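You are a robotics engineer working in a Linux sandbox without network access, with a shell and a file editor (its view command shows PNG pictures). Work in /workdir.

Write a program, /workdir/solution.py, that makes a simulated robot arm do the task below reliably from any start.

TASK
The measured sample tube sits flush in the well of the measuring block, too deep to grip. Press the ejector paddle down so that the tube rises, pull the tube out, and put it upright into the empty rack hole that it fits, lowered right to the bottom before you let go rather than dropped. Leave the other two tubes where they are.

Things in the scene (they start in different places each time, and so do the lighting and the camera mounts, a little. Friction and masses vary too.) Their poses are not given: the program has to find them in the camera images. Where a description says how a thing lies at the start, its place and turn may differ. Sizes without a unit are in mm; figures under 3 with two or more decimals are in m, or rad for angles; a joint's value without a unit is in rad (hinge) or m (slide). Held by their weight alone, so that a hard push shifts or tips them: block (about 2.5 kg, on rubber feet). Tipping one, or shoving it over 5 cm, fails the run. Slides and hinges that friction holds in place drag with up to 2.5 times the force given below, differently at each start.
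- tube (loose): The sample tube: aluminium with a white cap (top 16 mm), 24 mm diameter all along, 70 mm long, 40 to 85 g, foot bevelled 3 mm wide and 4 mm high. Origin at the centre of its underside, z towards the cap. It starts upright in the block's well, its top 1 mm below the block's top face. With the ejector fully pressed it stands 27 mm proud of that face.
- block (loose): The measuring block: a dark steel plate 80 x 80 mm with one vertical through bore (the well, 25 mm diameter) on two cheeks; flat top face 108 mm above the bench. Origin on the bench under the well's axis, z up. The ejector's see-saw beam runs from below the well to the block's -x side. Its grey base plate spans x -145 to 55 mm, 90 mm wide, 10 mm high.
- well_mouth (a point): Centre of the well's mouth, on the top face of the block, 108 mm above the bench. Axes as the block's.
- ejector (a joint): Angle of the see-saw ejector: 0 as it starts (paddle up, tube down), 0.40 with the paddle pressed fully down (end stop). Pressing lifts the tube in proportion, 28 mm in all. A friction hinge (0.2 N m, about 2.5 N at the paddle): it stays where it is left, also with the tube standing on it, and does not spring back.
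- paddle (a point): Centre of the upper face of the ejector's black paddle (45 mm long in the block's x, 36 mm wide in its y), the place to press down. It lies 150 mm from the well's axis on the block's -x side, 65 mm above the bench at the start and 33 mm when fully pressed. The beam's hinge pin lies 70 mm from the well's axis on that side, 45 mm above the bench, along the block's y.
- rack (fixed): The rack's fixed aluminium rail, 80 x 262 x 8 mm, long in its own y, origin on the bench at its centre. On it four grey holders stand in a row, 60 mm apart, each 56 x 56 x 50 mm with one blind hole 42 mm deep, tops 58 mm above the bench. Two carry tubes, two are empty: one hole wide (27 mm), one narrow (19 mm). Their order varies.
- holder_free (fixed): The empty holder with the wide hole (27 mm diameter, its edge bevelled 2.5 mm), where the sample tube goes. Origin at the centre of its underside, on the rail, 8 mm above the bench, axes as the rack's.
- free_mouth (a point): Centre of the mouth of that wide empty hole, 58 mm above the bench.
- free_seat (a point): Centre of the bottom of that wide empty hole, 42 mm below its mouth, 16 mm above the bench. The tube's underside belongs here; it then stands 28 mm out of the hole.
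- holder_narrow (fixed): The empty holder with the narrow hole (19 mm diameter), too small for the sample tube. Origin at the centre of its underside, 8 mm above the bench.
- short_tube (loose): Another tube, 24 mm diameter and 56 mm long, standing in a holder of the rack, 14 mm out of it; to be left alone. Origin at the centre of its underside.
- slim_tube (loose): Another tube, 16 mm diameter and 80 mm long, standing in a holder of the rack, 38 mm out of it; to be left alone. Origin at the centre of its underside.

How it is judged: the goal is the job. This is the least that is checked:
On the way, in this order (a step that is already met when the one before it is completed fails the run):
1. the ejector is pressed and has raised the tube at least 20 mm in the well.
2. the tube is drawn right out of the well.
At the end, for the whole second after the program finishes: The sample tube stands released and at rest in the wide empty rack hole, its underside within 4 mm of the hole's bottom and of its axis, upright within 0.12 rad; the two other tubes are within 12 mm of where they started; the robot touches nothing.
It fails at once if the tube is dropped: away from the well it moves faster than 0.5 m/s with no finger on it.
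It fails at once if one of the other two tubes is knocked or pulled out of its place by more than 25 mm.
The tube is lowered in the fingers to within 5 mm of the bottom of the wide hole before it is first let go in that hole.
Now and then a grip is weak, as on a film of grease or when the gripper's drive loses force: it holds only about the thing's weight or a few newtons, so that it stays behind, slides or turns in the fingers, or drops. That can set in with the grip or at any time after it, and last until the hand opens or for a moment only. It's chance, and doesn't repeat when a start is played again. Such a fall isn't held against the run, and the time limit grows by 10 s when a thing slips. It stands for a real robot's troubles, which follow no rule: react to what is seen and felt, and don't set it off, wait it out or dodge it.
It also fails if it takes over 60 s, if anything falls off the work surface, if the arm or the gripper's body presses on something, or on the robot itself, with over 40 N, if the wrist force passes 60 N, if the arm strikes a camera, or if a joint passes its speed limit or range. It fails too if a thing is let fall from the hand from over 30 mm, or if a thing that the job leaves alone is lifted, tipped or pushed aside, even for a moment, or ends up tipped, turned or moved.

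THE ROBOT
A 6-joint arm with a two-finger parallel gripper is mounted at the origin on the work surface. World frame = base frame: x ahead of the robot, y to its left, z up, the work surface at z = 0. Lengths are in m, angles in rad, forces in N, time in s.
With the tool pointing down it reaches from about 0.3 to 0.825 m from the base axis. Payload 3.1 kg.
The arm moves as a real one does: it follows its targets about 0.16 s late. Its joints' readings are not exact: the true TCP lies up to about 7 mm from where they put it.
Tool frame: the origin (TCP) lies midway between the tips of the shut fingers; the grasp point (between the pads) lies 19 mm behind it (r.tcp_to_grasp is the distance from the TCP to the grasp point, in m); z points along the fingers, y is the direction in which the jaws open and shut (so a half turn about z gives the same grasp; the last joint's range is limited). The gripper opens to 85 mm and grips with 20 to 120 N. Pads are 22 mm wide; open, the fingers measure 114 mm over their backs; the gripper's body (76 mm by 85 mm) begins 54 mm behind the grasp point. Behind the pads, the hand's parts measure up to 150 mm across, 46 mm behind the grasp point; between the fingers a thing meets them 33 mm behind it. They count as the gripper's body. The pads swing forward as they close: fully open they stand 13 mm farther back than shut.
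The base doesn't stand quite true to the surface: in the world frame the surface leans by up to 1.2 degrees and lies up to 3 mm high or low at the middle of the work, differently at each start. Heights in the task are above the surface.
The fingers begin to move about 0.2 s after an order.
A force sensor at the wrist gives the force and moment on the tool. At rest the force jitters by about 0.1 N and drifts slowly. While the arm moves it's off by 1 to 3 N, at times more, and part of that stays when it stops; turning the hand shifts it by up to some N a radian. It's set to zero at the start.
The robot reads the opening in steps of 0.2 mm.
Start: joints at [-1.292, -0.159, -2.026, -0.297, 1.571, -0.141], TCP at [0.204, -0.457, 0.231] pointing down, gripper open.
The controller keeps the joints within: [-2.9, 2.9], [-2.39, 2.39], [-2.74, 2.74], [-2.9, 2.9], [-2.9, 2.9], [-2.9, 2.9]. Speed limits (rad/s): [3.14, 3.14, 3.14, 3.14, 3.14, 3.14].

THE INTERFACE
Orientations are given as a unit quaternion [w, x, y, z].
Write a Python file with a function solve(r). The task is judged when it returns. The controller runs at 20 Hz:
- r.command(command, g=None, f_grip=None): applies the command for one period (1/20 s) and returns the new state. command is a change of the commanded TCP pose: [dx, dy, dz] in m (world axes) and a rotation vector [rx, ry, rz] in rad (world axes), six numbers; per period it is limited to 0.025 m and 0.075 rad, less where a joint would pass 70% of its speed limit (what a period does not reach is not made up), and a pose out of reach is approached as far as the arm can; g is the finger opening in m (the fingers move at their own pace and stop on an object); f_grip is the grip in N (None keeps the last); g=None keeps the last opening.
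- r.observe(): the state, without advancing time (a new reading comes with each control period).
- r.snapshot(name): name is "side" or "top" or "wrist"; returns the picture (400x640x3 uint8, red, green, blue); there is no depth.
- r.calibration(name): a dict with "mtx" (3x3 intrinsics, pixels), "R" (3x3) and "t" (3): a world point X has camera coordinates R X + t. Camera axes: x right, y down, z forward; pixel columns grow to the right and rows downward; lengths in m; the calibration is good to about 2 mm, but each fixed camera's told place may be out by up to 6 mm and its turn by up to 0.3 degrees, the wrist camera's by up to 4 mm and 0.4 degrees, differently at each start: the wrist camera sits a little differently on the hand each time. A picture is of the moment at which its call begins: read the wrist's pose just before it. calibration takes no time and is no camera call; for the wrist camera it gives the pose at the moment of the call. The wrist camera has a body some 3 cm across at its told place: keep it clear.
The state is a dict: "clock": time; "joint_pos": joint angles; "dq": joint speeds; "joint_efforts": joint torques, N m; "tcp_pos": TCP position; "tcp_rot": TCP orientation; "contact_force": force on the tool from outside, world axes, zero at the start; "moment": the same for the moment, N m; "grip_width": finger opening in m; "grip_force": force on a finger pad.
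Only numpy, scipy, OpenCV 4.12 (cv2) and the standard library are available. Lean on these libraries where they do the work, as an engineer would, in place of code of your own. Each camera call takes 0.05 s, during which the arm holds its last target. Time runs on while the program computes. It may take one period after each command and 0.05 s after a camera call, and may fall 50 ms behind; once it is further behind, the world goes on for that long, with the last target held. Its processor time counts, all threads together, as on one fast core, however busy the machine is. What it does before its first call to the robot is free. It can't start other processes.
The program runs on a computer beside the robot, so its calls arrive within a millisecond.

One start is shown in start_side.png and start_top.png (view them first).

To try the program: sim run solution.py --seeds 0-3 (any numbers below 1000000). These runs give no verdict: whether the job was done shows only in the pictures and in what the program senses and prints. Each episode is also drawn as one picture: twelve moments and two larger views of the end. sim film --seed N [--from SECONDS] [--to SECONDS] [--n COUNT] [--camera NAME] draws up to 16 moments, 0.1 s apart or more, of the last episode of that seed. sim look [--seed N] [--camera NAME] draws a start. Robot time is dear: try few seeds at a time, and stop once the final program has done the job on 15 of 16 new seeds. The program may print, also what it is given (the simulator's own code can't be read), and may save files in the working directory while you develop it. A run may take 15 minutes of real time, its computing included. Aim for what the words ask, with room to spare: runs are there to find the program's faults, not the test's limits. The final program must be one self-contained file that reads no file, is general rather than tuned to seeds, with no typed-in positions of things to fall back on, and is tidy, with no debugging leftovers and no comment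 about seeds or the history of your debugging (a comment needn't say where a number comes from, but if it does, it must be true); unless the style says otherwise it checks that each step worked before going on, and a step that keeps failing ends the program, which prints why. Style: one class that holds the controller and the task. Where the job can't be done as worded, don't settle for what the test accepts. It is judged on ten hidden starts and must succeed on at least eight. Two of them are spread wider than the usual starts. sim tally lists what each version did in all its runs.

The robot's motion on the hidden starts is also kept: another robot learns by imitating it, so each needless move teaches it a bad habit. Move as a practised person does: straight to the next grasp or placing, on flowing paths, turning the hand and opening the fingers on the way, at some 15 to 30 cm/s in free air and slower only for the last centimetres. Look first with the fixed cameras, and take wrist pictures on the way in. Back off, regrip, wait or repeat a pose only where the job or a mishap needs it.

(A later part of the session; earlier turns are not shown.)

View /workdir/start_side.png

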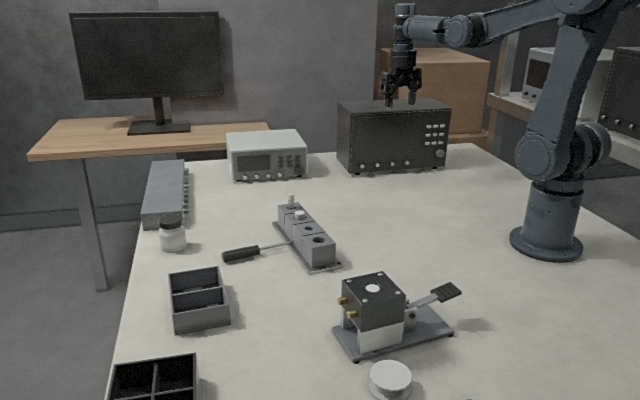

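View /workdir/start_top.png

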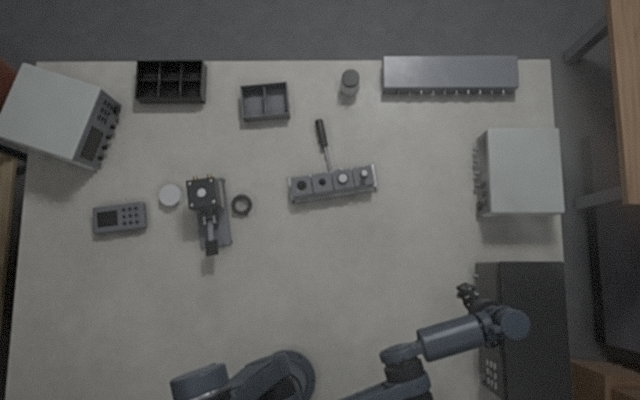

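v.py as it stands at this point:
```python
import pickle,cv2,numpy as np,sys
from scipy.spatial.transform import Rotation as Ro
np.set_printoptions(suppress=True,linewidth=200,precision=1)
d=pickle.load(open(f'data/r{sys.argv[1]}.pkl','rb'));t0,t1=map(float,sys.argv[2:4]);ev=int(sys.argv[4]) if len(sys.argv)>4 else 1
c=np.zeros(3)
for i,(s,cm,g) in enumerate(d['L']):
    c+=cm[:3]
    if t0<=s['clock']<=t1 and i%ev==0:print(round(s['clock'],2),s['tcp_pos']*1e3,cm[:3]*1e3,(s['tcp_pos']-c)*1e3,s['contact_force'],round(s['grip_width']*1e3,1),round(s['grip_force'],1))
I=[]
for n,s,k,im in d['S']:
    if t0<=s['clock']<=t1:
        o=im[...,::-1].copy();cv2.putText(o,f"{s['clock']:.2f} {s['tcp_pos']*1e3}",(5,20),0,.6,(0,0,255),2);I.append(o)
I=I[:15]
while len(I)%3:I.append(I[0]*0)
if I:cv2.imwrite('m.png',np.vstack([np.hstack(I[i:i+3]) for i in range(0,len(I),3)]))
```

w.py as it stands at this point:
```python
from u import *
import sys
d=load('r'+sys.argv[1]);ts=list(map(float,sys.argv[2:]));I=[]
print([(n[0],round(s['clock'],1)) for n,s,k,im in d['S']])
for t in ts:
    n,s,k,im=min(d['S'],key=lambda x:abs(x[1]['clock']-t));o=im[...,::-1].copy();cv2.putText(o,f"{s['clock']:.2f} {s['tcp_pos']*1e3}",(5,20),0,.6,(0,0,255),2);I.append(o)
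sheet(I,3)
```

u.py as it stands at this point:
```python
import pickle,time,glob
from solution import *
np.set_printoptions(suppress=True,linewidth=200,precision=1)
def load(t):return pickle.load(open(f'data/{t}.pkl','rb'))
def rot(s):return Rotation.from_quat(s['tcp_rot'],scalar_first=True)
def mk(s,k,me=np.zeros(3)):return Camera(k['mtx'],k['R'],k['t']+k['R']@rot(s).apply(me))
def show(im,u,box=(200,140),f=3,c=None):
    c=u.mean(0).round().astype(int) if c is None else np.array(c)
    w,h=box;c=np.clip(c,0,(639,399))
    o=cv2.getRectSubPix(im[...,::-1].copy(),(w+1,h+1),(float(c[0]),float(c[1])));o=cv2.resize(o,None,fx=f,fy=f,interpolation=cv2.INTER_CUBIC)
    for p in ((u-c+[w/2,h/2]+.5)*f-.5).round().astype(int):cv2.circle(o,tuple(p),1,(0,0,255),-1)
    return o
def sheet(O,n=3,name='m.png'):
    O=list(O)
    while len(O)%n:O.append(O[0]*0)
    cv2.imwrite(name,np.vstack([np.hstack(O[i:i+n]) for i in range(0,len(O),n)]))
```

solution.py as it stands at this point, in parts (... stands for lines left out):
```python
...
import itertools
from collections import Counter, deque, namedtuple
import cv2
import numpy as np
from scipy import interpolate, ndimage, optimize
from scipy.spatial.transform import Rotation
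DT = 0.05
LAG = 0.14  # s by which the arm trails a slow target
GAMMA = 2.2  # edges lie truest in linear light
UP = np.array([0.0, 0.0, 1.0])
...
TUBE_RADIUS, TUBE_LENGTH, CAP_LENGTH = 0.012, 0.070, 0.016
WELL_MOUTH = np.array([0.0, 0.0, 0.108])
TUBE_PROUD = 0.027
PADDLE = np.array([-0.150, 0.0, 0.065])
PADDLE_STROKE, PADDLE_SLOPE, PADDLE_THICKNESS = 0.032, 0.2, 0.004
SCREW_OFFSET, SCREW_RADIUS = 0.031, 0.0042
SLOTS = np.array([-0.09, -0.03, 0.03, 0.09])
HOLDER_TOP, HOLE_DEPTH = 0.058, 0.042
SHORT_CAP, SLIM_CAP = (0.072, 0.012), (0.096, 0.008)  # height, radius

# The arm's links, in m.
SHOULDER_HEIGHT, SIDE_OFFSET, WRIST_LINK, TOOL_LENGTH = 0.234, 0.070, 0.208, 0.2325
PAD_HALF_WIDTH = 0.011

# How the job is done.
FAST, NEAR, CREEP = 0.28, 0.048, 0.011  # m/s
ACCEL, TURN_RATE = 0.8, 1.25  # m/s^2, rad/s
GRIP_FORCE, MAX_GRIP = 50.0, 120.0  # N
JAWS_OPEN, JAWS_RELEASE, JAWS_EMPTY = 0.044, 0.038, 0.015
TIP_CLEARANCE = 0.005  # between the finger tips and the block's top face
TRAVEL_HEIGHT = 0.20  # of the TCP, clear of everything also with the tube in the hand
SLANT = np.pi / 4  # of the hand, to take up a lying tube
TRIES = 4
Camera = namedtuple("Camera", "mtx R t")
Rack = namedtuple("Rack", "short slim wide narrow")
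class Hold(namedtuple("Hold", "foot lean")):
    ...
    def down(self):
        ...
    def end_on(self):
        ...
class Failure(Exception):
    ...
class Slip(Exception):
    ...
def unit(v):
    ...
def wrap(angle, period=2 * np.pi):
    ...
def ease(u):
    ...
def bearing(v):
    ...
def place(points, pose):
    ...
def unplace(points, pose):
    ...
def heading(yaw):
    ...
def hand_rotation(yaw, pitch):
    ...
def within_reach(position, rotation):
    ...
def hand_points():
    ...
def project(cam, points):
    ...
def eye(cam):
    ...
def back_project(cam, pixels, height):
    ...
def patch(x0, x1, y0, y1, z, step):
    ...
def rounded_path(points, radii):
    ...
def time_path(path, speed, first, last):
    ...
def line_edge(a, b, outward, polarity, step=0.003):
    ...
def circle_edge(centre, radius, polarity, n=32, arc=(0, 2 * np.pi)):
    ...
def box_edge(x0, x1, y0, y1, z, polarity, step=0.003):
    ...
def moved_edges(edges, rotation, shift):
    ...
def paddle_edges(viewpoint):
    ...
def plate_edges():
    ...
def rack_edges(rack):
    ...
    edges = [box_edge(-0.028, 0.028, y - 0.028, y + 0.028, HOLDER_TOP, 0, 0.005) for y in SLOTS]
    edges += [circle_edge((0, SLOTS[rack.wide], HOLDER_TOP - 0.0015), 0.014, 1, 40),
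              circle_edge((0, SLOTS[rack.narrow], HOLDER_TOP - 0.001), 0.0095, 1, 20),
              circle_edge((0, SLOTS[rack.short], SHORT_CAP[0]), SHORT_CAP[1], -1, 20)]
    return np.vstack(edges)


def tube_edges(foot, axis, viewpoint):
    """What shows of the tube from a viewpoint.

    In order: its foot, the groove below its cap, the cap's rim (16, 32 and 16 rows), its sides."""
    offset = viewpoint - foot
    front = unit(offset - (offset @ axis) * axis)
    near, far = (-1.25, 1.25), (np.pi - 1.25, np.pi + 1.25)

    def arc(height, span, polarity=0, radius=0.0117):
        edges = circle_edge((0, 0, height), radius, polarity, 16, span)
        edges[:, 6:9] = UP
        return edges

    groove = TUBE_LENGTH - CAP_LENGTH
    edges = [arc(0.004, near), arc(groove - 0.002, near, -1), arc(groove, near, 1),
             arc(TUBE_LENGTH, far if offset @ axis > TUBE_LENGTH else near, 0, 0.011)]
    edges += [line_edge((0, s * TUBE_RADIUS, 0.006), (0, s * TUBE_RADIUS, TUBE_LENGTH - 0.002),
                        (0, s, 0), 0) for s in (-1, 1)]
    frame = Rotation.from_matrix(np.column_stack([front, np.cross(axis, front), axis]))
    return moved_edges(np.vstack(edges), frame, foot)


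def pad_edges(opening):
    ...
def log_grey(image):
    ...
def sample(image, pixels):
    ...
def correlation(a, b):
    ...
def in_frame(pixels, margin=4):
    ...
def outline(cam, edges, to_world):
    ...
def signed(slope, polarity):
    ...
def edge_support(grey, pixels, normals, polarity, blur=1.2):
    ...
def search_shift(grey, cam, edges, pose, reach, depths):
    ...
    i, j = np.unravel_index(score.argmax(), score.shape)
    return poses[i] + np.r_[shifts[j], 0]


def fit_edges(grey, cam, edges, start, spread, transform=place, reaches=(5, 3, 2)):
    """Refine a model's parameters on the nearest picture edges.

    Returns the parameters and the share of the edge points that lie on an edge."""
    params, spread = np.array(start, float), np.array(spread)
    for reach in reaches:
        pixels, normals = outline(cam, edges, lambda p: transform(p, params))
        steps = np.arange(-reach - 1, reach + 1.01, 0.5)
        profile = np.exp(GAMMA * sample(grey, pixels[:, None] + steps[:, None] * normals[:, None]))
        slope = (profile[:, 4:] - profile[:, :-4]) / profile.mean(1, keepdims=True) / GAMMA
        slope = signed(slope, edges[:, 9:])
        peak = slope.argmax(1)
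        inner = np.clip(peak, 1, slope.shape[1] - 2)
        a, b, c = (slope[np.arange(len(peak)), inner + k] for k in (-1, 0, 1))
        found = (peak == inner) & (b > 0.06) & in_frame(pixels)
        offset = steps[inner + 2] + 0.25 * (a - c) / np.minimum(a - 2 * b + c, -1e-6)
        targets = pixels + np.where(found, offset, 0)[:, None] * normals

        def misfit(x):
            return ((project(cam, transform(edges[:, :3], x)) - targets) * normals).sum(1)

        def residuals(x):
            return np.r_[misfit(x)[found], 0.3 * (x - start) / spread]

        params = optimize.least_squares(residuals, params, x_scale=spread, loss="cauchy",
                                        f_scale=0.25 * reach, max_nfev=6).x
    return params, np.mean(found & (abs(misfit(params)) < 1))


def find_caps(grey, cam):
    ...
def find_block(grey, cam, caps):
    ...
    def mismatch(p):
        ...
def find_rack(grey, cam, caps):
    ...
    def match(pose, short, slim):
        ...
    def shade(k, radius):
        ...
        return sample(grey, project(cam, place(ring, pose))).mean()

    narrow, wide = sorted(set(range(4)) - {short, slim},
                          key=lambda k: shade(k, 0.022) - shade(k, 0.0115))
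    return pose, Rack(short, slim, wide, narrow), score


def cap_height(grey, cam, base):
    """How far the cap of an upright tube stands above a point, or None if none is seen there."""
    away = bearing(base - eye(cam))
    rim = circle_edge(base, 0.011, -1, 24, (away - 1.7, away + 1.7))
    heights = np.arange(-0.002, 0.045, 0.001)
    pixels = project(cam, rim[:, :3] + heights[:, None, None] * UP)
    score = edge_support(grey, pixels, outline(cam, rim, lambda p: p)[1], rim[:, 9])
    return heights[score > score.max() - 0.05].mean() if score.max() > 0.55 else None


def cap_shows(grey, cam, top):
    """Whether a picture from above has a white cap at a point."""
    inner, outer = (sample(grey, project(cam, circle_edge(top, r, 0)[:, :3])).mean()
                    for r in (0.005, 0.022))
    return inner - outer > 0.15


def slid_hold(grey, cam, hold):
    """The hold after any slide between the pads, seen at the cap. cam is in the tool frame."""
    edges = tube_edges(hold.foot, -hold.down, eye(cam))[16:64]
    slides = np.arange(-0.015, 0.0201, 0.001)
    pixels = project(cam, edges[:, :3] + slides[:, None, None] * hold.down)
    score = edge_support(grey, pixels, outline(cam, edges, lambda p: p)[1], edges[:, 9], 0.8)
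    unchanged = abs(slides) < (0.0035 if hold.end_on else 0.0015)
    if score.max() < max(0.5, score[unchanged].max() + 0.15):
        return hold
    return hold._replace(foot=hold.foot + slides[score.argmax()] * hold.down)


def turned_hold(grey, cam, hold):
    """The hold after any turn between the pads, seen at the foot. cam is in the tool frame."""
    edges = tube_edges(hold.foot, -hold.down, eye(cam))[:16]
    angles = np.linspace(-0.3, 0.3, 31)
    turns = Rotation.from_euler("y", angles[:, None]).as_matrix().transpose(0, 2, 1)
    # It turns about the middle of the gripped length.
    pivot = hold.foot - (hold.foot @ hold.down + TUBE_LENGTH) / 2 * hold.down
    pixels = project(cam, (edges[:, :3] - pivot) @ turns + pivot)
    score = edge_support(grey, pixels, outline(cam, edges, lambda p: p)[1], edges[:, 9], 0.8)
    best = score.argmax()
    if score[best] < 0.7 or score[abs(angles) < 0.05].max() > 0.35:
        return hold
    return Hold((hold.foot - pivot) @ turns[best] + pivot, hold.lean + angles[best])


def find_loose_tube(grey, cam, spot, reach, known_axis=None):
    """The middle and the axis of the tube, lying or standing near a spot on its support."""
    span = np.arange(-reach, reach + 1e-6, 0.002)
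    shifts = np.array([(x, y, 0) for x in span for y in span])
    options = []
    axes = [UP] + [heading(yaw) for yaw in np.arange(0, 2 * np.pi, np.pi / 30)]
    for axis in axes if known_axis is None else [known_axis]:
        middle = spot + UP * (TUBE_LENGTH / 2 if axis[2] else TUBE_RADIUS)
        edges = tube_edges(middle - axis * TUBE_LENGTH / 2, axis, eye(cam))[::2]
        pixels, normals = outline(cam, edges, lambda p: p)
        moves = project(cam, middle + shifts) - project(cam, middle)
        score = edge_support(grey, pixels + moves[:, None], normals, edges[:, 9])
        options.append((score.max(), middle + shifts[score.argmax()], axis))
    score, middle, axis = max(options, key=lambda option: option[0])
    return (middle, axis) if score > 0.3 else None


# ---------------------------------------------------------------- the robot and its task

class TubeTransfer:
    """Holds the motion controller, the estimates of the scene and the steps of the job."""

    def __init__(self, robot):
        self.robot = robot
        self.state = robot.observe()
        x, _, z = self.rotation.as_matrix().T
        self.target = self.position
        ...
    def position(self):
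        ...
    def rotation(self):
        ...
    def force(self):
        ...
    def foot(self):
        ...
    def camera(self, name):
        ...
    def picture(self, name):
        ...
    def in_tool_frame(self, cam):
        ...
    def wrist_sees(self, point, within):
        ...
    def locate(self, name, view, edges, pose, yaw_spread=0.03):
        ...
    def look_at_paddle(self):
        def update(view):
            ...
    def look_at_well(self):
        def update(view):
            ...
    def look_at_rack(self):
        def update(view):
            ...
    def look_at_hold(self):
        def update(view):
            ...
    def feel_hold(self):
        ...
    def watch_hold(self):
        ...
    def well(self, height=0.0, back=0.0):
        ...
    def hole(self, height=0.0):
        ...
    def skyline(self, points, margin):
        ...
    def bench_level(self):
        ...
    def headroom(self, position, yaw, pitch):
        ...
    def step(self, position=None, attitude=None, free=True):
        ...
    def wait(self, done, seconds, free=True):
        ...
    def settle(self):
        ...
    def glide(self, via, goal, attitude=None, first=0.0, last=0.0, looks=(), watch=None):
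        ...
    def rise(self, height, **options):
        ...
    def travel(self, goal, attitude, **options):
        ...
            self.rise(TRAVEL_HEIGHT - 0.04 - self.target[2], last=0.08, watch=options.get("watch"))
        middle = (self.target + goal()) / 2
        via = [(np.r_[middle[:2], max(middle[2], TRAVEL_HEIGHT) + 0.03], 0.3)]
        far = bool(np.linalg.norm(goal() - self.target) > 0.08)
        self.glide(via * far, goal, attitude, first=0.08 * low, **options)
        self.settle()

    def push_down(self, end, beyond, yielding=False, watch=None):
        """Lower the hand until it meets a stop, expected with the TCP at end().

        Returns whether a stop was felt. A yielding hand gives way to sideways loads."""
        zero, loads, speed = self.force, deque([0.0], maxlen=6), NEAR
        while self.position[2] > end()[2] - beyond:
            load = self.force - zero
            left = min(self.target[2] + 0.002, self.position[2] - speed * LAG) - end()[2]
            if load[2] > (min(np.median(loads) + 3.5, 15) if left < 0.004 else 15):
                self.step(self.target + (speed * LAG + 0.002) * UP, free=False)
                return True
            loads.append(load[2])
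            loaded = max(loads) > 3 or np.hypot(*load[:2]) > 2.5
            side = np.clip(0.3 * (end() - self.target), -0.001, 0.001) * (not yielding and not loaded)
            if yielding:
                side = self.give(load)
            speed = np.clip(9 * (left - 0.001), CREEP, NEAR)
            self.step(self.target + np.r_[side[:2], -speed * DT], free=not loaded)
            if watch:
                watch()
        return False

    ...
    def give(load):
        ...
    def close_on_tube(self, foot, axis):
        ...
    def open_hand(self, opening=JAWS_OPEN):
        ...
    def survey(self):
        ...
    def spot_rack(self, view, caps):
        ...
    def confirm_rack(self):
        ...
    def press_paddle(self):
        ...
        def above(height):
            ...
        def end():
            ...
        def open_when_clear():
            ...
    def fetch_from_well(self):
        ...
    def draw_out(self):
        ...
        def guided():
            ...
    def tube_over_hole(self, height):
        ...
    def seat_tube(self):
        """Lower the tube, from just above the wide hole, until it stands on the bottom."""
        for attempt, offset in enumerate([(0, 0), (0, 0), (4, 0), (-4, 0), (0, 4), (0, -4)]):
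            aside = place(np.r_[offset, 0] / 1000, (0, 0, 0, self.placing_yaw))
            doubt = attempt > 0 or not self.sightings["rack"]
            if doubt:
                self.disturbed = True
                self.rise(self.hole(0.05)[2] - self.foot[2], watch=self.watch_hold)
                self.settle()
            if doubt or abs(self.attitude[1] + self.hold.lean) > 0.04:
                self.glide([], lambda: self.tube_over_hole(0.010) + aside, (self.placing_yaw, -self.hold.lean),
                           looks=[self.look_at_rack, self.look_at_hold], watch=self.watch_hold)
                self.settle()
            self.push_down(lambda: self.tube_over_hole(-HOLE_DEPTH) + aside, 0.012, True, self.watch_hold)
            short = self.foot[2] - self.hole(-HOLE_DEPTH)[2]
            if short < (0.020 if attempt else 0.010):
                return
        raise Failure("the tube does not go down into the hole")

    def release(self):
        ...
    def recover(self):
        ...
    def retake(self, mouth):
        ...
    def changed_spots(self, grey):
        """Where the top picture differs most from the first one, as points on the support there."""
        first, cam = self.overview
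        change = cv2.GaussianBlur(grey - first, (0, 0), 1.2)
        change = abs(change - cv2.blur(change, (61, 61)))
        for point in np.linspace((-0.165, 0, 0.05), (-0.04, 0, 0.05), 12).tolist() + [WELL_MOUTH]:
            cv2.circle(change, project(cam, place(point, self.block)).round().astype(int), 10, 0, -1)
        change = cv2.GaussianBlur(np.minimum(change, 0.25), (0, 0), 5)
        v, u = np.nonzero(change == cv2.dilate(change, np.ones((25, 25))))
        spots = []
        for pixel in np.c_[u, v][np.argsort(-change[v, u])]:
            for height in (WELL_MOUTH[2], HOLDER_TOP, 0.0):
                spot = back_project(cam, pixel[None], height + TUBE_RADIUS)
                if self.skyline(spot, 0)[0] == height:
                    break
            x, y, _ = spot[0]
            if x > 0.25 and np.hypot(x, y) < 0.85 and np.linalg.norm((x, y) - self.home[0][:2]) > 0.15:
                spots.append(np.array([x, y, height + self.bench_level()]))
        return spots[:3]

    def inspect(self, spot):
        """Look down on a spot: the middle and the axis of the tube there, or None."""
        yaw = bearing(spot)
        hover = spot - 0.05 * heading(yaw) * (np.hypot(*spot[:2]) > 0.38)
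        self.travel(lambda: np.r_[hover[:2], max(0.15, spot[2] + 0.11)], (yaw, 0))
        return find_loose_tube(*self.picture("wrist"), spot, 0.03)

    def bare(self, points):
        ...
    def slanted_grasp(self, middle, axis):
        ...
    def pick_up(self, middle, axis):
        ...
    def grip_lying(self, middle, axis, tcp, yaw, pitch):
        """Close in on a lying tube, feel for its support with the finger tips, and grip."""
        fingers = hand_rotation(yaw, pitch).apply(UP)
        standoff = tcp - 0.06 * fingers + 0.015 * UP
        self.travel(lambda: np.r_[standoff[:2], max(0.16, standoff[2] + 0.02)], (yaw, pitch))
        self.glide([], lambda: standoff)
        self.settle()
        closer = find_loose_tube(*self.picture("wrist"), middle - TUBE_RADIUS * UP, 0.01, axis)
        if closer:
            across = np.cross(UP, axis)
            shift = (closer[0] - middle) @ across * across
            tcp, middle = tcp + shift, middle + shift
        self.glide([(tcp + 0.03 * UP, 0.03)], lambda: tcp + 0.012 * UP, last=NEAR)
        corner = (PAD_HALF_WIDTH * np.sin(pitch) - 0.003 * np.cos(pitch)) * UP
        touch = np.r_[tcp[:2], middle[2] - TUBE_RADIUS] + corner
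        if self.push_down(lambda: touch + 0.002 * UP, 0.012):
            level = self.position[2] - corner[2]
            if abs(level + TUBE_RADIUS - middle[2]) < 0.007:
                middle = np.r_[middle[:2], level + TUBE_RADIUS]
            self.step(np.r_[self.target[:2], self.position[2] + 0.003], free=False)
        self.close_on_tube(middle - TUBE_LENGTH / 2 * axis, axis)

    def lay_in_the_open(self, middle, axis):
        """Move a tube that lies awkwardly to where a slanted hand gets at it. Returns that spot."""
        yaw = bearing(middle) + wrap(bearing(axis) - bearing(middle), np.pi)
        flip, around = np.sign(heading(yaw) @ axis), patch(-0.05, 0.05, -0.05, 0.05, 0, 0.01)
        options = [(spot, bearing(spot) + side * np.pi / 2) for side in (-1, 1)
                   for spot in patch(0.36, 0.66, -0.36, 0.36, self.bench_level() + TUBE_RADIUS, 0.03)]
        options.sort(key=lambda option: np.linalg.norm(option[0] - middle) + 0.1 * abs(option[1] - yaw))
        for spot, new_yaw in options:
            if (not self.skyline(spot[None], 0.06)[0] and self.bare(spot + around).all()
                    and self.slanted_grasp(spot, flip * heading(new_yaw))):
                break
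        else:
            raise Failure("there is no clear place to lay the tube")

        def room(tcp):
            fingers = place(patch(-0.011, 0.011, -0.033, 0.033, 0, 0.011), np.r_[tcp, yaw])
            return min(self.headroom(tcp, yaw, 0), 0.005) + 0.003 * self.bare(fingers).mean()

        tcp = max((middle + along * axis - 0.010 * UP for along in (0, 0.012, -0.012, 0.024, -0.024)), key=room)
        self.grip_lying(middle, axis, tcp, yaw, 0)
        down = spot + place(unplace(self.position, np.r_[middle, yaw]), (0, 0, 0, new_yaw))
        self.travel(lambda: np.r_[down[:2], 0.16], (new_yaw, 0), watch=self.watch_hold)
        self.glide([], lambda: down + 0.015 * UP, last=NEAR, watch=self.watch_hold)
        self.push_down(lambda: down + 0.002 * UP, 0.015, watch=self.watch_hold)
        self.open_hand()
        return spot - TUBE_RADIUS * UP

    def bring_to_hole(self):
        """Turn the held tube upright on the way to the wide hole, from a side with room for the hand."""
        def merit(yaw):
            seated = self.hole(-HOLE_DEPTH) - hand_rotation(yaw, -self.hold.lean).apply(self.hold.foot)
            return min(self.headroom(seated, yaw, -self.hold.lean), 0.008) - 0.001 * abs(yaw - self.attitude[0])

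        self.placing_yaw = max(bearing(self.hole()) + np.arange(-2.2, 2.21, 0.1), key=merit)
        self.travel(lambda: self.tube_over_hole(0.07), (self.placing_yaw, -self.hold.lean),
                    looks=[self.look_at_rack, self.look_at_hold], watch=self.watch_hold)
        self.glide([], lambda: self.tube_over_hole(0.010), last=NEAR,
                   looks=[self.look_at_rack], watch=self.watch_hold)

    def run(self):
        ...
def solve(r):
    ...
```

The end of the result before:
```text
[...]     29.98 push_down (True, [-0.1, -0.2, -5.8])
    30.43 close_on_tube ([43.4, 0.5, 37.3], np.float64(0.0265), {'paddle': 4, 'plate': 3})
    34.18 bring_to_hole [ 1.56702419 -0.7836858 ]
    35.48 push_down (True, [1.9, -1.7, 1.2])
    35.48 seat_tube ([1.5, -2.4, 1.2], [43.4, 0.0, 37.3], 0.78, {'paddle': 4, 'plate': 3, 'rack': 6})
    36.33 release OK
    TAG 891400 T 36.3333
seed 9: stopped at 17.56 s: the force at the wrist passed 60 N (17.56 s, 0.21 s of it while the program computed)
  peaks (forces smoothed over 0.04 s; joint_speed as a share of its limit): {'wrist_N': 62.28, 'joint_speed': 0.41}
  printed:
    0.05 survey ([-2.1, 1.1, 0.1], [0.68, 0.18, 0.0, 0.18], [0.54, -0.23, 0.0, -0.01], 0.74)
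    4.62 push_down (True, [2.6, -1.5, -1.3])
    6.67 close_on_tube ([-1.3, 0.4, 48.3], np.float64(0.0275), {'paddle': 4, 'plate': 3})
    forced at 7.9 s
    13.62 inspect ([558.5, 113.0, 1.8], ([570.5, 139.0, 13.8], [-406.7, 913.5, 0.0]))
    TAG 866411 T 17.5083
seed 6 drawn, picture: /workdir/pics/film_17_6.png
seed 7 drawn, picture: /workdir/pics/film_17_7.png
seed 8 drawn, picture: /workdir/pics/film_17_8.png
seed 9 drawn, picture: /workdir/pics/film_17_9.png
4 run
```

```bash
cd /workdir; python v.py 866411 16.7 18 | cut -c1-130; python w.py 866411 11 13.5 16.4 >/dev/null; cp m.png m2.png; cat > t14.py <<'E'
from u import *
d=load('r893340');me=np.array([-2.2,.7,-1.8])/1e3;O=[];p=np.array([550,-176,8,-258])/1e3;E=rack_edges(Rack(1,2,3,0))
for n,s,k,im in d['S']:
  if 33<s['clock']<39 or 48.5<s['clock']<49.5:
    cam=mk(s,k,me);g=log_grey(im);q=search_shift(g,cam,E,p,.022,(-.012,-.004,.004,.012));q,sh=fit_edges(g,cam,E,q,(.01,.01,.004,.03));print(s['clock'],q*1e3,sh,project(cam,place((0,.09,.058),p)),cap_height(g,cam,place((0,.09,.058),p)))
    O.append(show(im,project(cam,place(E[:,:3],q)),(300,250),2,(290,150)))
sheet(O[-6:],3,'m3.png')
E
python t14.py; python v.py 893340 36.3 37 | cut -c1-130;  python -c "
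import cv2,numpy as np
a=cv2.imread('m2.png');b=cv2.imread('m3.png');cv2.imwrite('m.png',np.vstack([a,cv2.resize(b,(1920,b.shape[0]*1920//b.shape[1]))]))"
```

View /workdir/m.png

```text
16.71 [560.6 162.5  88.9] [ 0.2 -0.1 -0.8] [ 205.1 -455.   243.3] [ 0.2 -0.1 -1.1] 44.0 0.0
16.76 [560.5 162.5  84.3] [ 0.2 -0.1 -0.1] [ 204.8 -454.9  238.9] [-1.3 -0.4 -0.8] 44.0 0.0
16.81 [560.4 162.6  81.5] [ 0.1 -0.1 -0.1] [ 204.6 -454.8  236.1] [ 0.1 -0.5 -0.7] 44.0 0.0
16.86 [560.3 162.6  79.8] [ 0.1 -0.1 -0.1] [ 204.4 -454.6  234.6] [-0.  -0.3 -0.5] 44.0 0.0
16.96 [560.2 162.7  78.3] [ 0.  -0.1 -1.1] [ 204.3 -454.4  234.2] [-0.2 -0.5 -0.5] 44.0 0.0
17.01 [560.2 162.5  77.8] [-0.1 -0.2 -2.7] [ 204.4 -454.4  236.4] [-0.2 -0.6 -0.3] 44.0 0.0
17.06 [560.4 162.1  77. ] [-0.3 -0.2 -4.7] [ 204.8 -454.5  240.4] [-0.6 -0.4 -0. ] 44.0 0.0
17.11 [560.4 161.7  75.3] [-0.5 -0.2 -6.8] [ 205.4 -454.7  245.4] [ 0.5 -0.2  0.8] 44.0 0.0
17.16 [560.3 161.3  71.9] [-0.7 -0.2 -8.8] [ 205.9 -454.9  251. ] [ 0.6 -0.   1.1] 44.0 0.0
17.21 [560.  160.8  66.8] [ -0.7  -0.2 -10.8] [ 206.4 -455.2  256.6] [-1.3 -0.3  1.6] 44.0 0.0
17.26 [559.6 160.5  59.8] [-0.5 -0.1 -9.8] [ 206.5 -455.4  259.3] [-0.6 -0.1 -0.3] 44.0 0.0
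17.31 [558.9 160.2  51.2] [-0.3 -0.  -7.8] [ 206.1 -455.7  258.5] [-0.2 -2.4 -1.6] 44.0 0.0
17.36 [558.7 160.1  42.6] [-0.1  0.  -5.8] [ 206.  -455.8  255.6] [-12.   -3.6  34.2] 44.0 22.8
17.41 [562.9 160.8  41.8] [-0.1 -0.  -3.7] [ 210.4 -455.   258.7] [-24.5  -6.7  42.7] 44.0 23.1
17.46 [568.3 162.2  41.1] [-1.3 -0.3 -0.6] [ 217.  -453.4  258.5] [-22.1  -2.7  50.7] 44.0 26.0
17.51 [570.5 162.7  40.8] [-1.1 -0.6 -2.5] [ 220.3 -452.4  260.7] [-19.8  -3.8  49.5] 44.0 26.4
33.1333 [ 551.5 -175.     6.2 -261.5] 0.75 [153.2 180.7] None
33.3833 [ 551.6 -175.     6.8 -262. ] 0.7109375 [170.7 177.3] None
33.6333 [ 551.9 -175.6    7.9 -260.5] 0.55859375 [188.4 147.1] None
33.8833 [ 552.1 -176.6    9.  -257.9] 0.36328125 [202.4 111.7] None
34.1333 [ 554.3 -177.9    8.5 -239.3] 0.28515625 [232.9  95. ] None
34.3833 [ 554.4 -178.4    6.5 -244.8] 0.296875 [261.1  91. ] None
34.6333 [ 552.1 -178.6    9.7 -257.2] 0.25 [275.7  83.2] None
34.8833 [ 552.5 -179.3    8.6 -260.5] 0.33984375 [285.2  69.1] None
35.1333 [ 552.9 -179.9    7.6 -260.5] 0.27734375 [287.   61.7] None
35.3833 [ 552.4 -179.5    6.2 -257.8] 0.2890625 [290.4  69.8] None
35.6333 [ 552.3 -179.5    5.9 -257. ] 0.3125 [297.6  78.2] None
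35.8333 [ 552.3 -179.5    6.  -257.4] 0.30859375 [298.9  80.8] None
36.0833 [ 552.3 -179.6    5.9 -255.6] 0.3828125 [301.1  98.6] None
37.7333 [ 552.5 -179.8    6.2 -257.1] 0.36328125 [298.4 104.2] None
37.9833 [ 552.5 -179.9    6.1 -254.9] 0.390625 [298.4 121. ] None
48.9833 [ 549.7 -179.3    5.6 -264.4] 0.4765625 [287.2 180.2] None
36.33 [572.9 -84.  140.7] [ 0.  -0.1 -2.4] [ 204.4 -456.2  243.2] [-0.2  0.2 -0.8] 21.4 48.8
36.38 [572.8 -83.9 136.5] [ 0.  -0.1 -2.4] [ 204.3 -456.1  241.5] [-0.9  0.5 -0.6] 21.4 48.8
36.43 [572.9 -84.  133.2] [-0.  -0.1 -2.4] [ 204.4 -456.   240.6] [-0.6  0.7 -0.2] 21.4 48.8
36.48 [573.  -84.  130.3] [-0.  -0.1 -2.5] [ 204.5 -456.   240.2] [-0.8 -0.1  0. ] 21.4 48.8
36.53 [573.  -84.  127.5] [-0.1 -0.1 -2.5] [ 204.6 -455.9  239.9] [-0.1 -0.1  0.2] 21.4 48.8
36.58 [572.9 -84.  124.8] [-0.1 -0.1 -2.4] [ 204.6 -455.8  239.6] [-1.3 -0.1 -0.3] 21.4 48.8
36.63 [572.8 -83.9 122.2] [-0.  -0.1 -2.4] [ 204.5 -455.7  239.3] [-0.7  0.4  0.2] 21.4 48.8
36.68 [573.2 -84.3 121.3] [-0.  -0.1 -2.4] [ 204.9 -456.   240.8] [-3.1 -0.9 11.4] 21.4 49.5
36.73 [574.1 -84.6 121.1] [-0.  -0.  -2.4] [ 205.8 -456.3  243. ] [-6.4 -1.9 26.7] 21.4 50.4
36.78 [574.7 -85.1 120.9] [0.  0.  8.7] [ 206.4 -456.8  234.1] [-9.4 -3.1 37.6] 21.4 50.8
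36.83 [575.  -85.4 120.8] [-0.5  0.2  0.3] [ 207.2 -457.3  233.7] [-9.2 -3.7 39.7] 21.4 50.9
36.88 [574.9 -85.2 120.8] [-0.4  0.2  2.4] [ 207.7 -457.3  231.4] [-9.7 -3.5 39.1] 21.4 50.9
36.93 [574.8 -85.2 120.9] [-0.3  0.1  4.7] [ 207.9 -457.4  226.7] [-8.1 -2.7 35.2] 21.4 50.7
36.98 [573.9 -84.3 121. ] [-0.2  0.1  7.3] [ 207.2 -456.6  219.5] [-4.5 -2.6 26.4] 21.4 50.5
```

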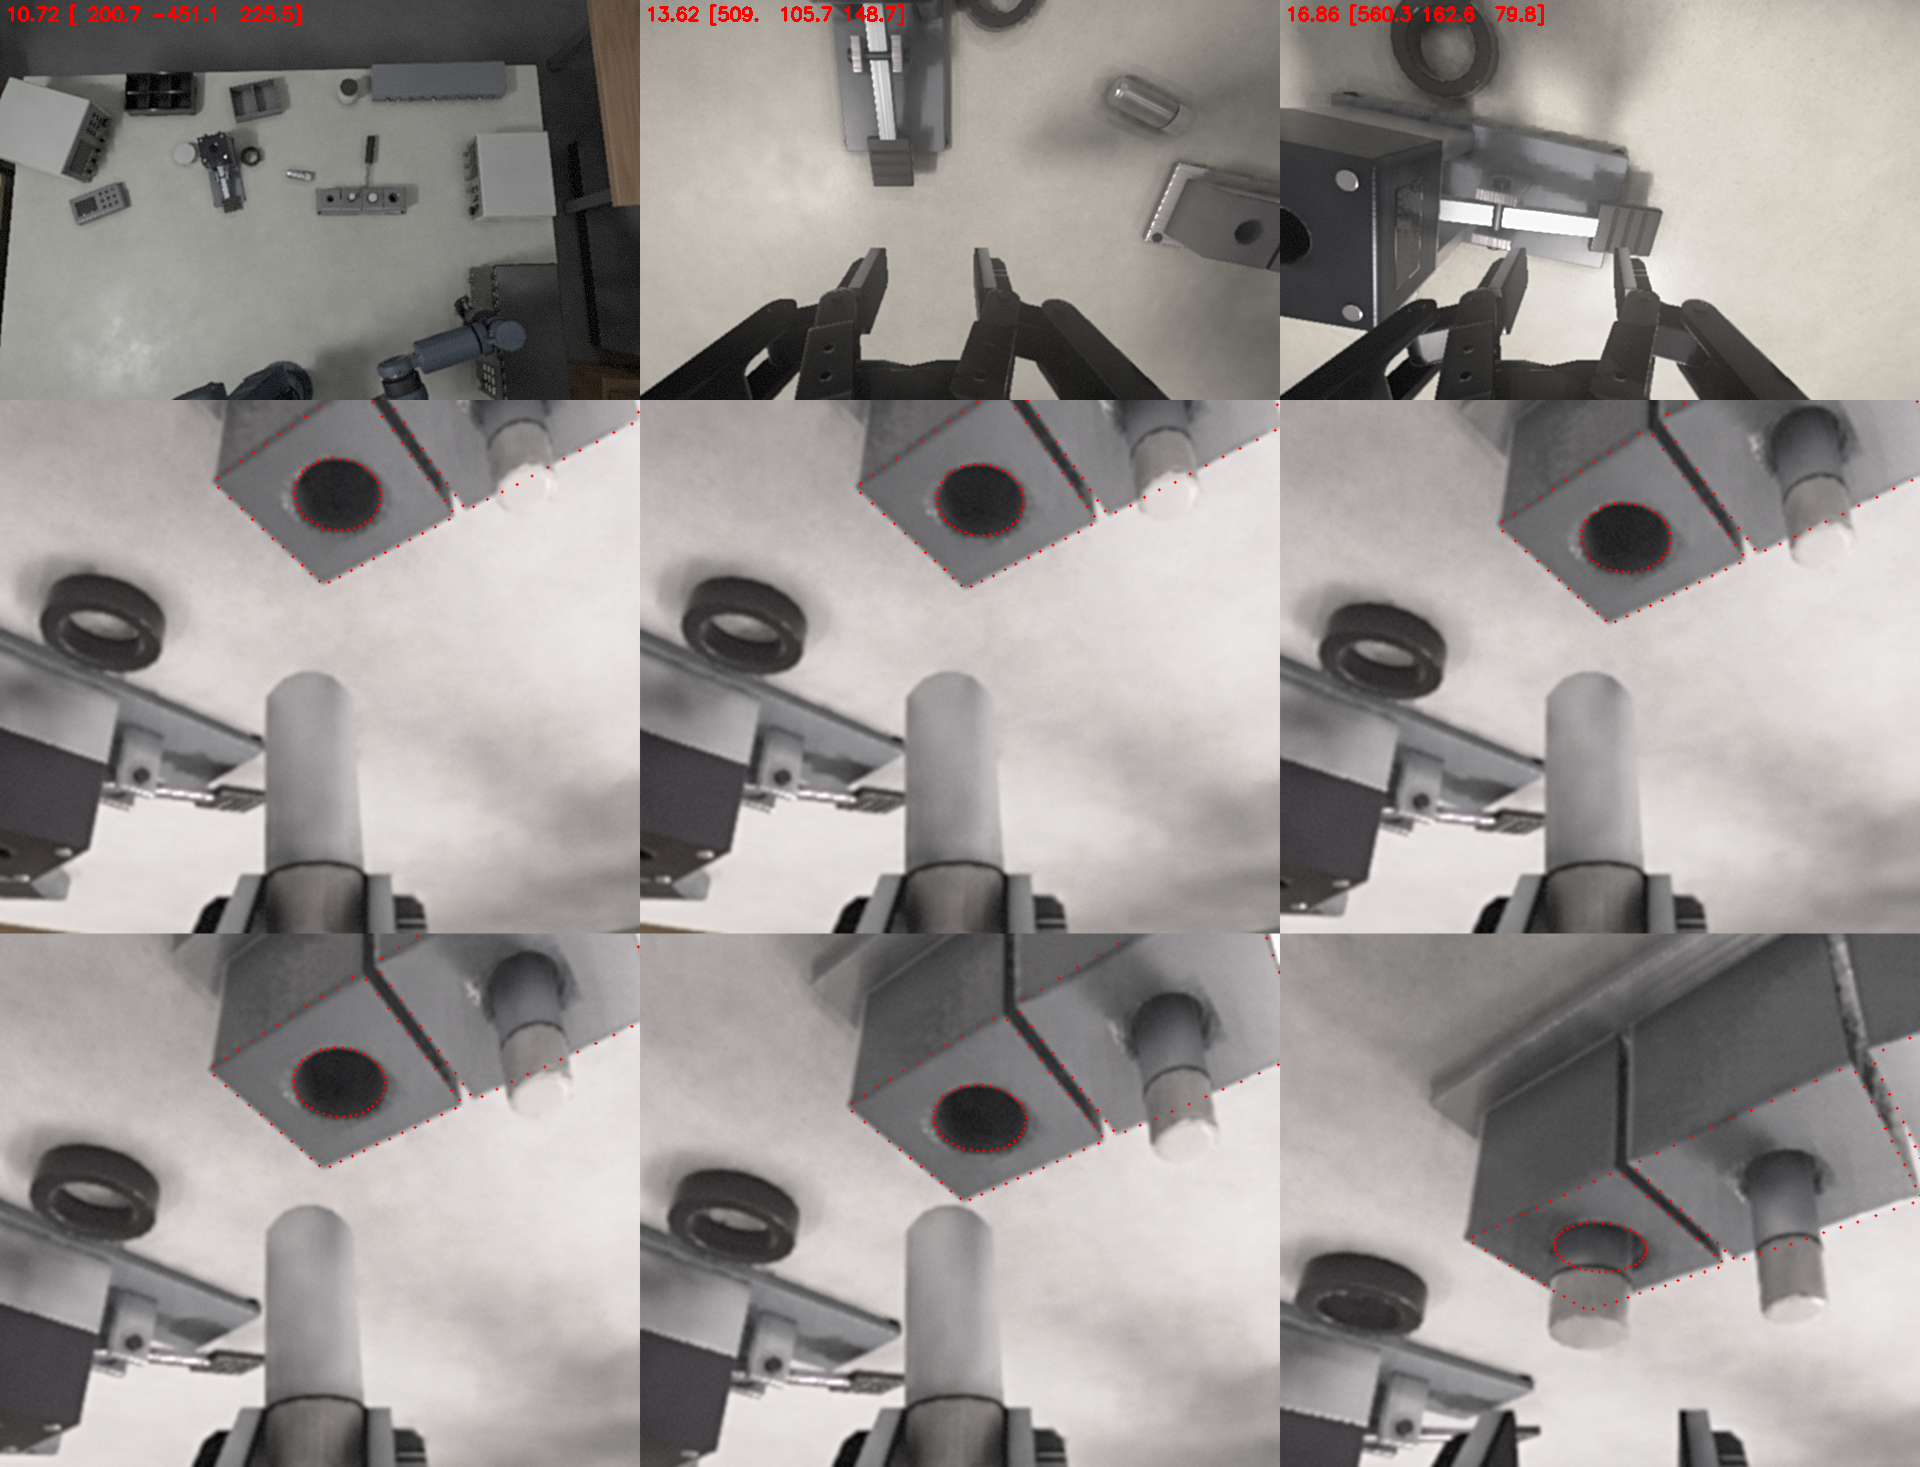

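```bash
cd /workdir; python - <<'E'
s=open('solution.py').read()
def rep(a,b):
    global s
    assert s.count(a)>=1,a
    s=s.replace(a,b)
def between(a,b,new):
    global s
    i=s.index(a);j=s.index(b,i);s=s[:i]+new+s[j:]
rep("Returns the parameters and the share of the edge points that lie on an edge.","Returns the parameters and the share of the model's points in view that lie on an edge.")
rep("return params, np.mean(found & (abs(misfit(params)) < 1))","return params, np.sum(found & (abs(misfit(params)) < 1)) / max(in_frame(pixels).sum(), len(edges) / 3)")
between("def cap_height","def cap_shows",'''def cap_height(grey, cam, base):
    """How far the cap of an upright tube stands above a point, or None if none is seen there."""
    sight = unit(base - eye(cam))
    if sight[2] < -0.8:
        edges = circle_edge(base, 0.011, -1, 24, (bearing(sight) - 1.7, bearing(sight) + 1.7))
    else:
        edges = tube_edges(base - TUBE_LENGTH * UP, UP, eye(cam))[GROOVE]
    heights = np.arange(-0.002, 0.045, 0.001)
    pixels = project(cam, edges[:, :3] + heights[:, None, None] * UP)
    score = edge_support(grey, pixels, outline(cam, edges, lambda p: p)[1], edges[:, 9])
    return heights[score > score.max() - 0.05].mean() if score.max() > 0.55 else None


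''')
rep('''    """What shows of the tube from a viewpoint.

    In order: its foot, the groove below its cap, the cap's rim (16, 32 and 16 rows), its sides."""''','''    """What shows of the tube from a viewpoint: foot, groove below the cap, rim of the cap, sides."""''')
rep("def tube_edges","FOOT, GROOVE, CAP, SIDES = slice(0, 16), slice(16, 48), slice(16, 64), slice(64, None)\n\n\ndef tube_edges")
rep("eye(cam))[16:64]","eye(cam))[CAP]");rep("eye(cam))[:16]","eye(cam))[FOOT]")
between("def find_loose_tube","# ---------------------------------------------------------------- the robot",'''def find_loose_tube(grey, cam, spot, reach, known_axis=None):
    """The middle and the axis of the tube, lying or standing near a spot on its support, or None."""
    span = np.arange(-reach, reach + 1e-6, 0.0015)
    shifts = np.array([(x, y, 0) for x in span for y in span])
    axes = [UP] + [heading(yaw) for yaw in np.arange(0, 2 * np.pi, np.pi / 30)]
    options = []
    for axis in axes if known_axis is None else [known_axis]:
        middle = spot + UP * (TUBE_LENGTH / 2 if axis[2] else TUBE_RADIUS)
        edges = tube_edges(middle - axis * TUBE_LENGTH / 2, axis, eye(cam))
        pixels, normals = outline(cam, edges, lambda p: p)
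        pixels = pixels + (project(cam, middle + shifts) - project(cam, middle))[:, None]
        # Every part must show: sides alone, or a dark line alone, are found on many things.
        parts = [np.arange(len(edges))[part][::2] for part in (GROOVE, SIDES, slice(None))]
        score = np.prod([np.maximum(0, edge_support(grey, pixels[:, i], normals[i], edges[i, 9], 0.8))
                         for i in parts], axis=0) ** (1 / 3)
        options.append((score.max(), middle + shifts[score.argmax()], axis))
    score, middle, axis = max(options, key=lambda option: option[0])
    print(round(score, 2), round(max([o[0] for o in options if o[2] @ axis < 0.8] + [0]), 2), round(options[0][0], 2))
    return (middle, axis) if score > 0.45 else None


''')
rep("def push_down(self, end, beyond, yielding=False, watch=None):","def push_down(self, end, beyond, pace=NEAR, yielding=False, watch=None):")
rep("deque([0.0], maxlen=6), NEAR","deque([0.0], maxlen=6), pace");rep("CREEP, NEAR)","CREEP, pace)")
rep("FAST, NEAR, CREEP = 0.28, 0.048, 0.011","FAST, NEAR, WARY, CREEP = 0.28, 0.048, 0.028, 0.011")
rep("            self.push_down(lambda: self.tube_over_hole(-HOLE_DEPTH) + aside, 0.012, True, self.watch_hold)\n","""            pace = NEAR if self.hold.end_on and not self.disturbed else WARY
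            self.push_down(lambda: self.tube_over_hole(-HOLE_DEPTH) + aside, 0.012, pace,
                           yielding=True, watch=self.watch_hold)
""")
rep("        return spots[:3]\n","""        # Glints and shadows on the ejector change too, so spots beside the block come last.
        return sorted(spots[:4], key=lambda spot: self.by_ejector(spot))

    def by_ejector(self, point):
        x, y, _ = unplace(point, self.block)
        return -0.2 < x < -0.04 and abs(y) < 0.06
""".replace("key=lambda spot: self.by_ejector(spot)","key=self.by_ejector"))
rep("        return find_loose_tube(*self.picture(\"wrist\"), spot, 0.03)","""        found = find_loose_tube(*self.picture("wrist"), spot, 0.027)
        buried = found and self.skyline(found[0][None], 0)[0] + self.bench_level() > found[0][2]
        return None if buried else found""")
between("        if closer:","        self.close_on_tube(middle - TUBE_LENGTH / 2 * axis, axis)",'''        if not closer:
            raise Slip("the tube is not where it was seen")
        across = np.cross(UP, axis)
        shift = (closer[0] - middle) @ across * across
        tcp, middle = tcp + shift, middle + shift
        self.glide([], lambda: tcp + 0.032 * UP, last=WARY)
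        lowest = PAD_HALF_WIDTH * np.sin(pitch) - 0.004 * np.cos(pitch)  # pad corner, below the TCP
        touch = np.r_[tcp[:2], middle[2] - TUBE_RADIUS + lowest]
        if not self.push_down(lambda: touch, 0.015, WARY) or self.position[2] > touch[2] + 0.014:
            raise Slip("the fingers do not get down beside the tube")
        if self.position[2] < touch[2] + 0.005:
            middle = middle + (self.position[2] - touch[2]) * UP
        self.step(np.r_[self.target[:2], self.position[2] + 0.003], free=False)
''')
rep("key=room)\n","key=room)\n        if self.headroom(tcp, yaw, 0) < -0.005:\n            raise Failure(\"the tube lies where the fingers can't get at it\")\n")
rep("lambda: down + 0.015 * UP, last=NEAR,","lambda: down + 0.015 * UP, last=WARY,");rep("lambda: down + 0.002 * UP, 0.015, watch","lambda: down + 0.002 * UP, 0.02, WARY, watch")
rep("lambda: self.tube_over_hole(0.010), last=NEAR,\n                   looks=[self.look_at_rack], watch","lambda: self.tube_over_hole(0.010), last=WARY,\n                   looks=[self.look_at_rack], watch")
open('solution.py','w').write(s)
E
cat > t15.py <<'E'
from u import *
for t,me,L in(('r866411',[-2.1,1.1,.1],[(13.6,[558,113,2]),(13.6,[630,-110,2]),(13.6,[610,-80,2]),(13.6,[600,130,2]),(13.6,[690,80,2]),(13.6,[560,-160,2]),(16.86,[570,139,2])]),('r893340',[-2.2,.7,-1.8],[(12.9,[586,1,10]),(15.8,[588,15,10]),(25.4,[450,0,10]),(29.5,[458,0,10]),(12.9,[600,80,10]),(12.9,[450,150,10])]),('r836939',[-2.2,-1.6,.1],[(14,[540,142,17]),(18,[554,142,17])]),('r891400',[-3.1,-1.8,.3],[(12.4,[621,-47,5.6]),(14,[619,-53,5.6]),(23.8,[420,0,5.6]),(27.5,[420,-2,5.6]),(12.4,[530,-200,63]),(12.4,[520,50,5])])):
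    d=load(t)
    for c,sp in L:
        n,s,k,im=min(d['S'],key=lambda x:abs(x[1]['clock']-c));t0=time.process_time();print(t,round(s['clock'],1),sp,end=' ');o=find_loose_tube(log_grey(im),mk(s,k,np.array(me)/1e3),np.array(sp)/1e3,.027);print('      ',o and (o[0]*1e3,o[1]),round(time.process_time()-t0,2))
d=load('r893340');n,s,k,im=min(d['S'],key=lambda x:abs(x[1]['clock']-49));print(cap_height(log_grey(im),mk(s,k,np.array([-2.2,.7,-1.8])/1e3),place((0,.09,.058),np.array([552,-179.5,6,-257])/1e3)))
E
python t15.py
```

```text
r866411 13.6 [558, 113, 2] 0.55 0.53 0.26
       (array([568.5, 138.5,  14. ]), array([-0.4,  0.9,  0. ])) 0.74
r866411 13.6 [630, -110, 2] 0.56 0.36 0.14
       (array([613.5, -89. ,  14. ]), array([0.1, 1. , 0. ])) 0.69
r866411 13.6 [610, -80, 2] 0.71 0.57 0.36
       (array([619. , -54.5,  14. ]), array([-0.2, -1. ,  0. ])) 0.73
r866411 13.6 [600, 130, 2] 0.65 0.55 0.27
       (array([622.5, 152.5,  14. ]), array([-0.2,  1. ,  0. ])) 0.71
r866411 13.6 [690, 80, 2] 0.5 0.46 0.26
       (array([678. ,  93.5,  14. ]), array([-0.2,  1. ,  0. ])) 0.65
r866411 13.6 [560, -160, 2] 0.5 0.38 0.31
       (array([ 542. , -185.5,   14. ]), array([1., 0., 0.])) 0.78
r866411 16.9 [570, 139, 2] 0.58 0.5 0.33
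       (array([552. , 164.5,  14. ]), array([-1. , -0.2,  0. ])) 0.73
r893340 12.9 [586, 1, 10] 0.82 0.64 0.31
       (array([590.5,  14.5,  22. ]), array([0.1, 1. , 0. ])) 0.69
r893340 16.5 [588, 15, 10] 0.76 0.52 0.35
       (array([586.5,  15. ,  22. ]), array([0.1, 1. , 0. ])) 0.6
r893340 25.5 [450, 0, 10] 0.71 0.5 0.23
       (array([457.5,   0. ,  22. ]), array([0., 1., 0.])) 0.62
r893340 30.1 [458, 0, 10] 0.71 0.45 0.4
       (array([459.5,   4.5,  22. ]), array([-0.2,  1. ,  0. ])) 0.6
r893340 12.9 [600, 80, 10] 0.64 0.59 0.39
       (array([594.,  89.,  22.]), array([0., 1., 0.])) 0.59
r893340 12.9 [450, 150, 10] 0.53 0.52 0.52
       (array([432., 174.,  22.]), array([-1. , -0.2,  0. ])) 0.6
r836939 14.0 [540, 142, 17] 0.79 0.53 0.3
       (array([550.5, 143.5,  29. ]), array([-0.4, -0.9,  0. ])) 0.5
r836939 18.0 [554, 142, 17] 0.78 0.49 0.43
       (array([549.5, 136. ,  29. ]), array([-0.2, -1. ,  0. ])) 0.5
r891400 12.4 [621, -47, 5.6] 0.82 0.52 0.38
       (array([619.5, -51.5,  17.6]), array([ 1. , -0.3,  0. ])) 0.6
r891400 14.1 [619, -53, 5.6] 0.8 0.55 0.38
       (array([619. , -56. ,  17.6]), array([ 1. , -0.2,  0. ])) 0.6
r891400 23.8 [420, 0, 5.6] 0.71 0.5 0.29
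       (array([420. ,  -1.5,  17.6]), array([-0., -1.,  0.])) 0.61
r891400 28.3 [420, -2, 5.6] 0.73 0.48 0.36
       (array([414. ,  -5. ,  17.6]), array([ 0.1, -1. ,  0. ])) 0.59
r891400 12.4 [530, -200, 63] 0.75 0.6 0.52
       (array([ 530., -227.,   75.]), array([ 0.9, -0.5,  0. ])) 0.6
r891400 12.4 [520, 50, 5] 0.77 0.68 0.56
       (array([512.5,  51.5,  17. ]), array([-0.6, -0.8,  0. ])) 0.61
0.028999999999999998
```

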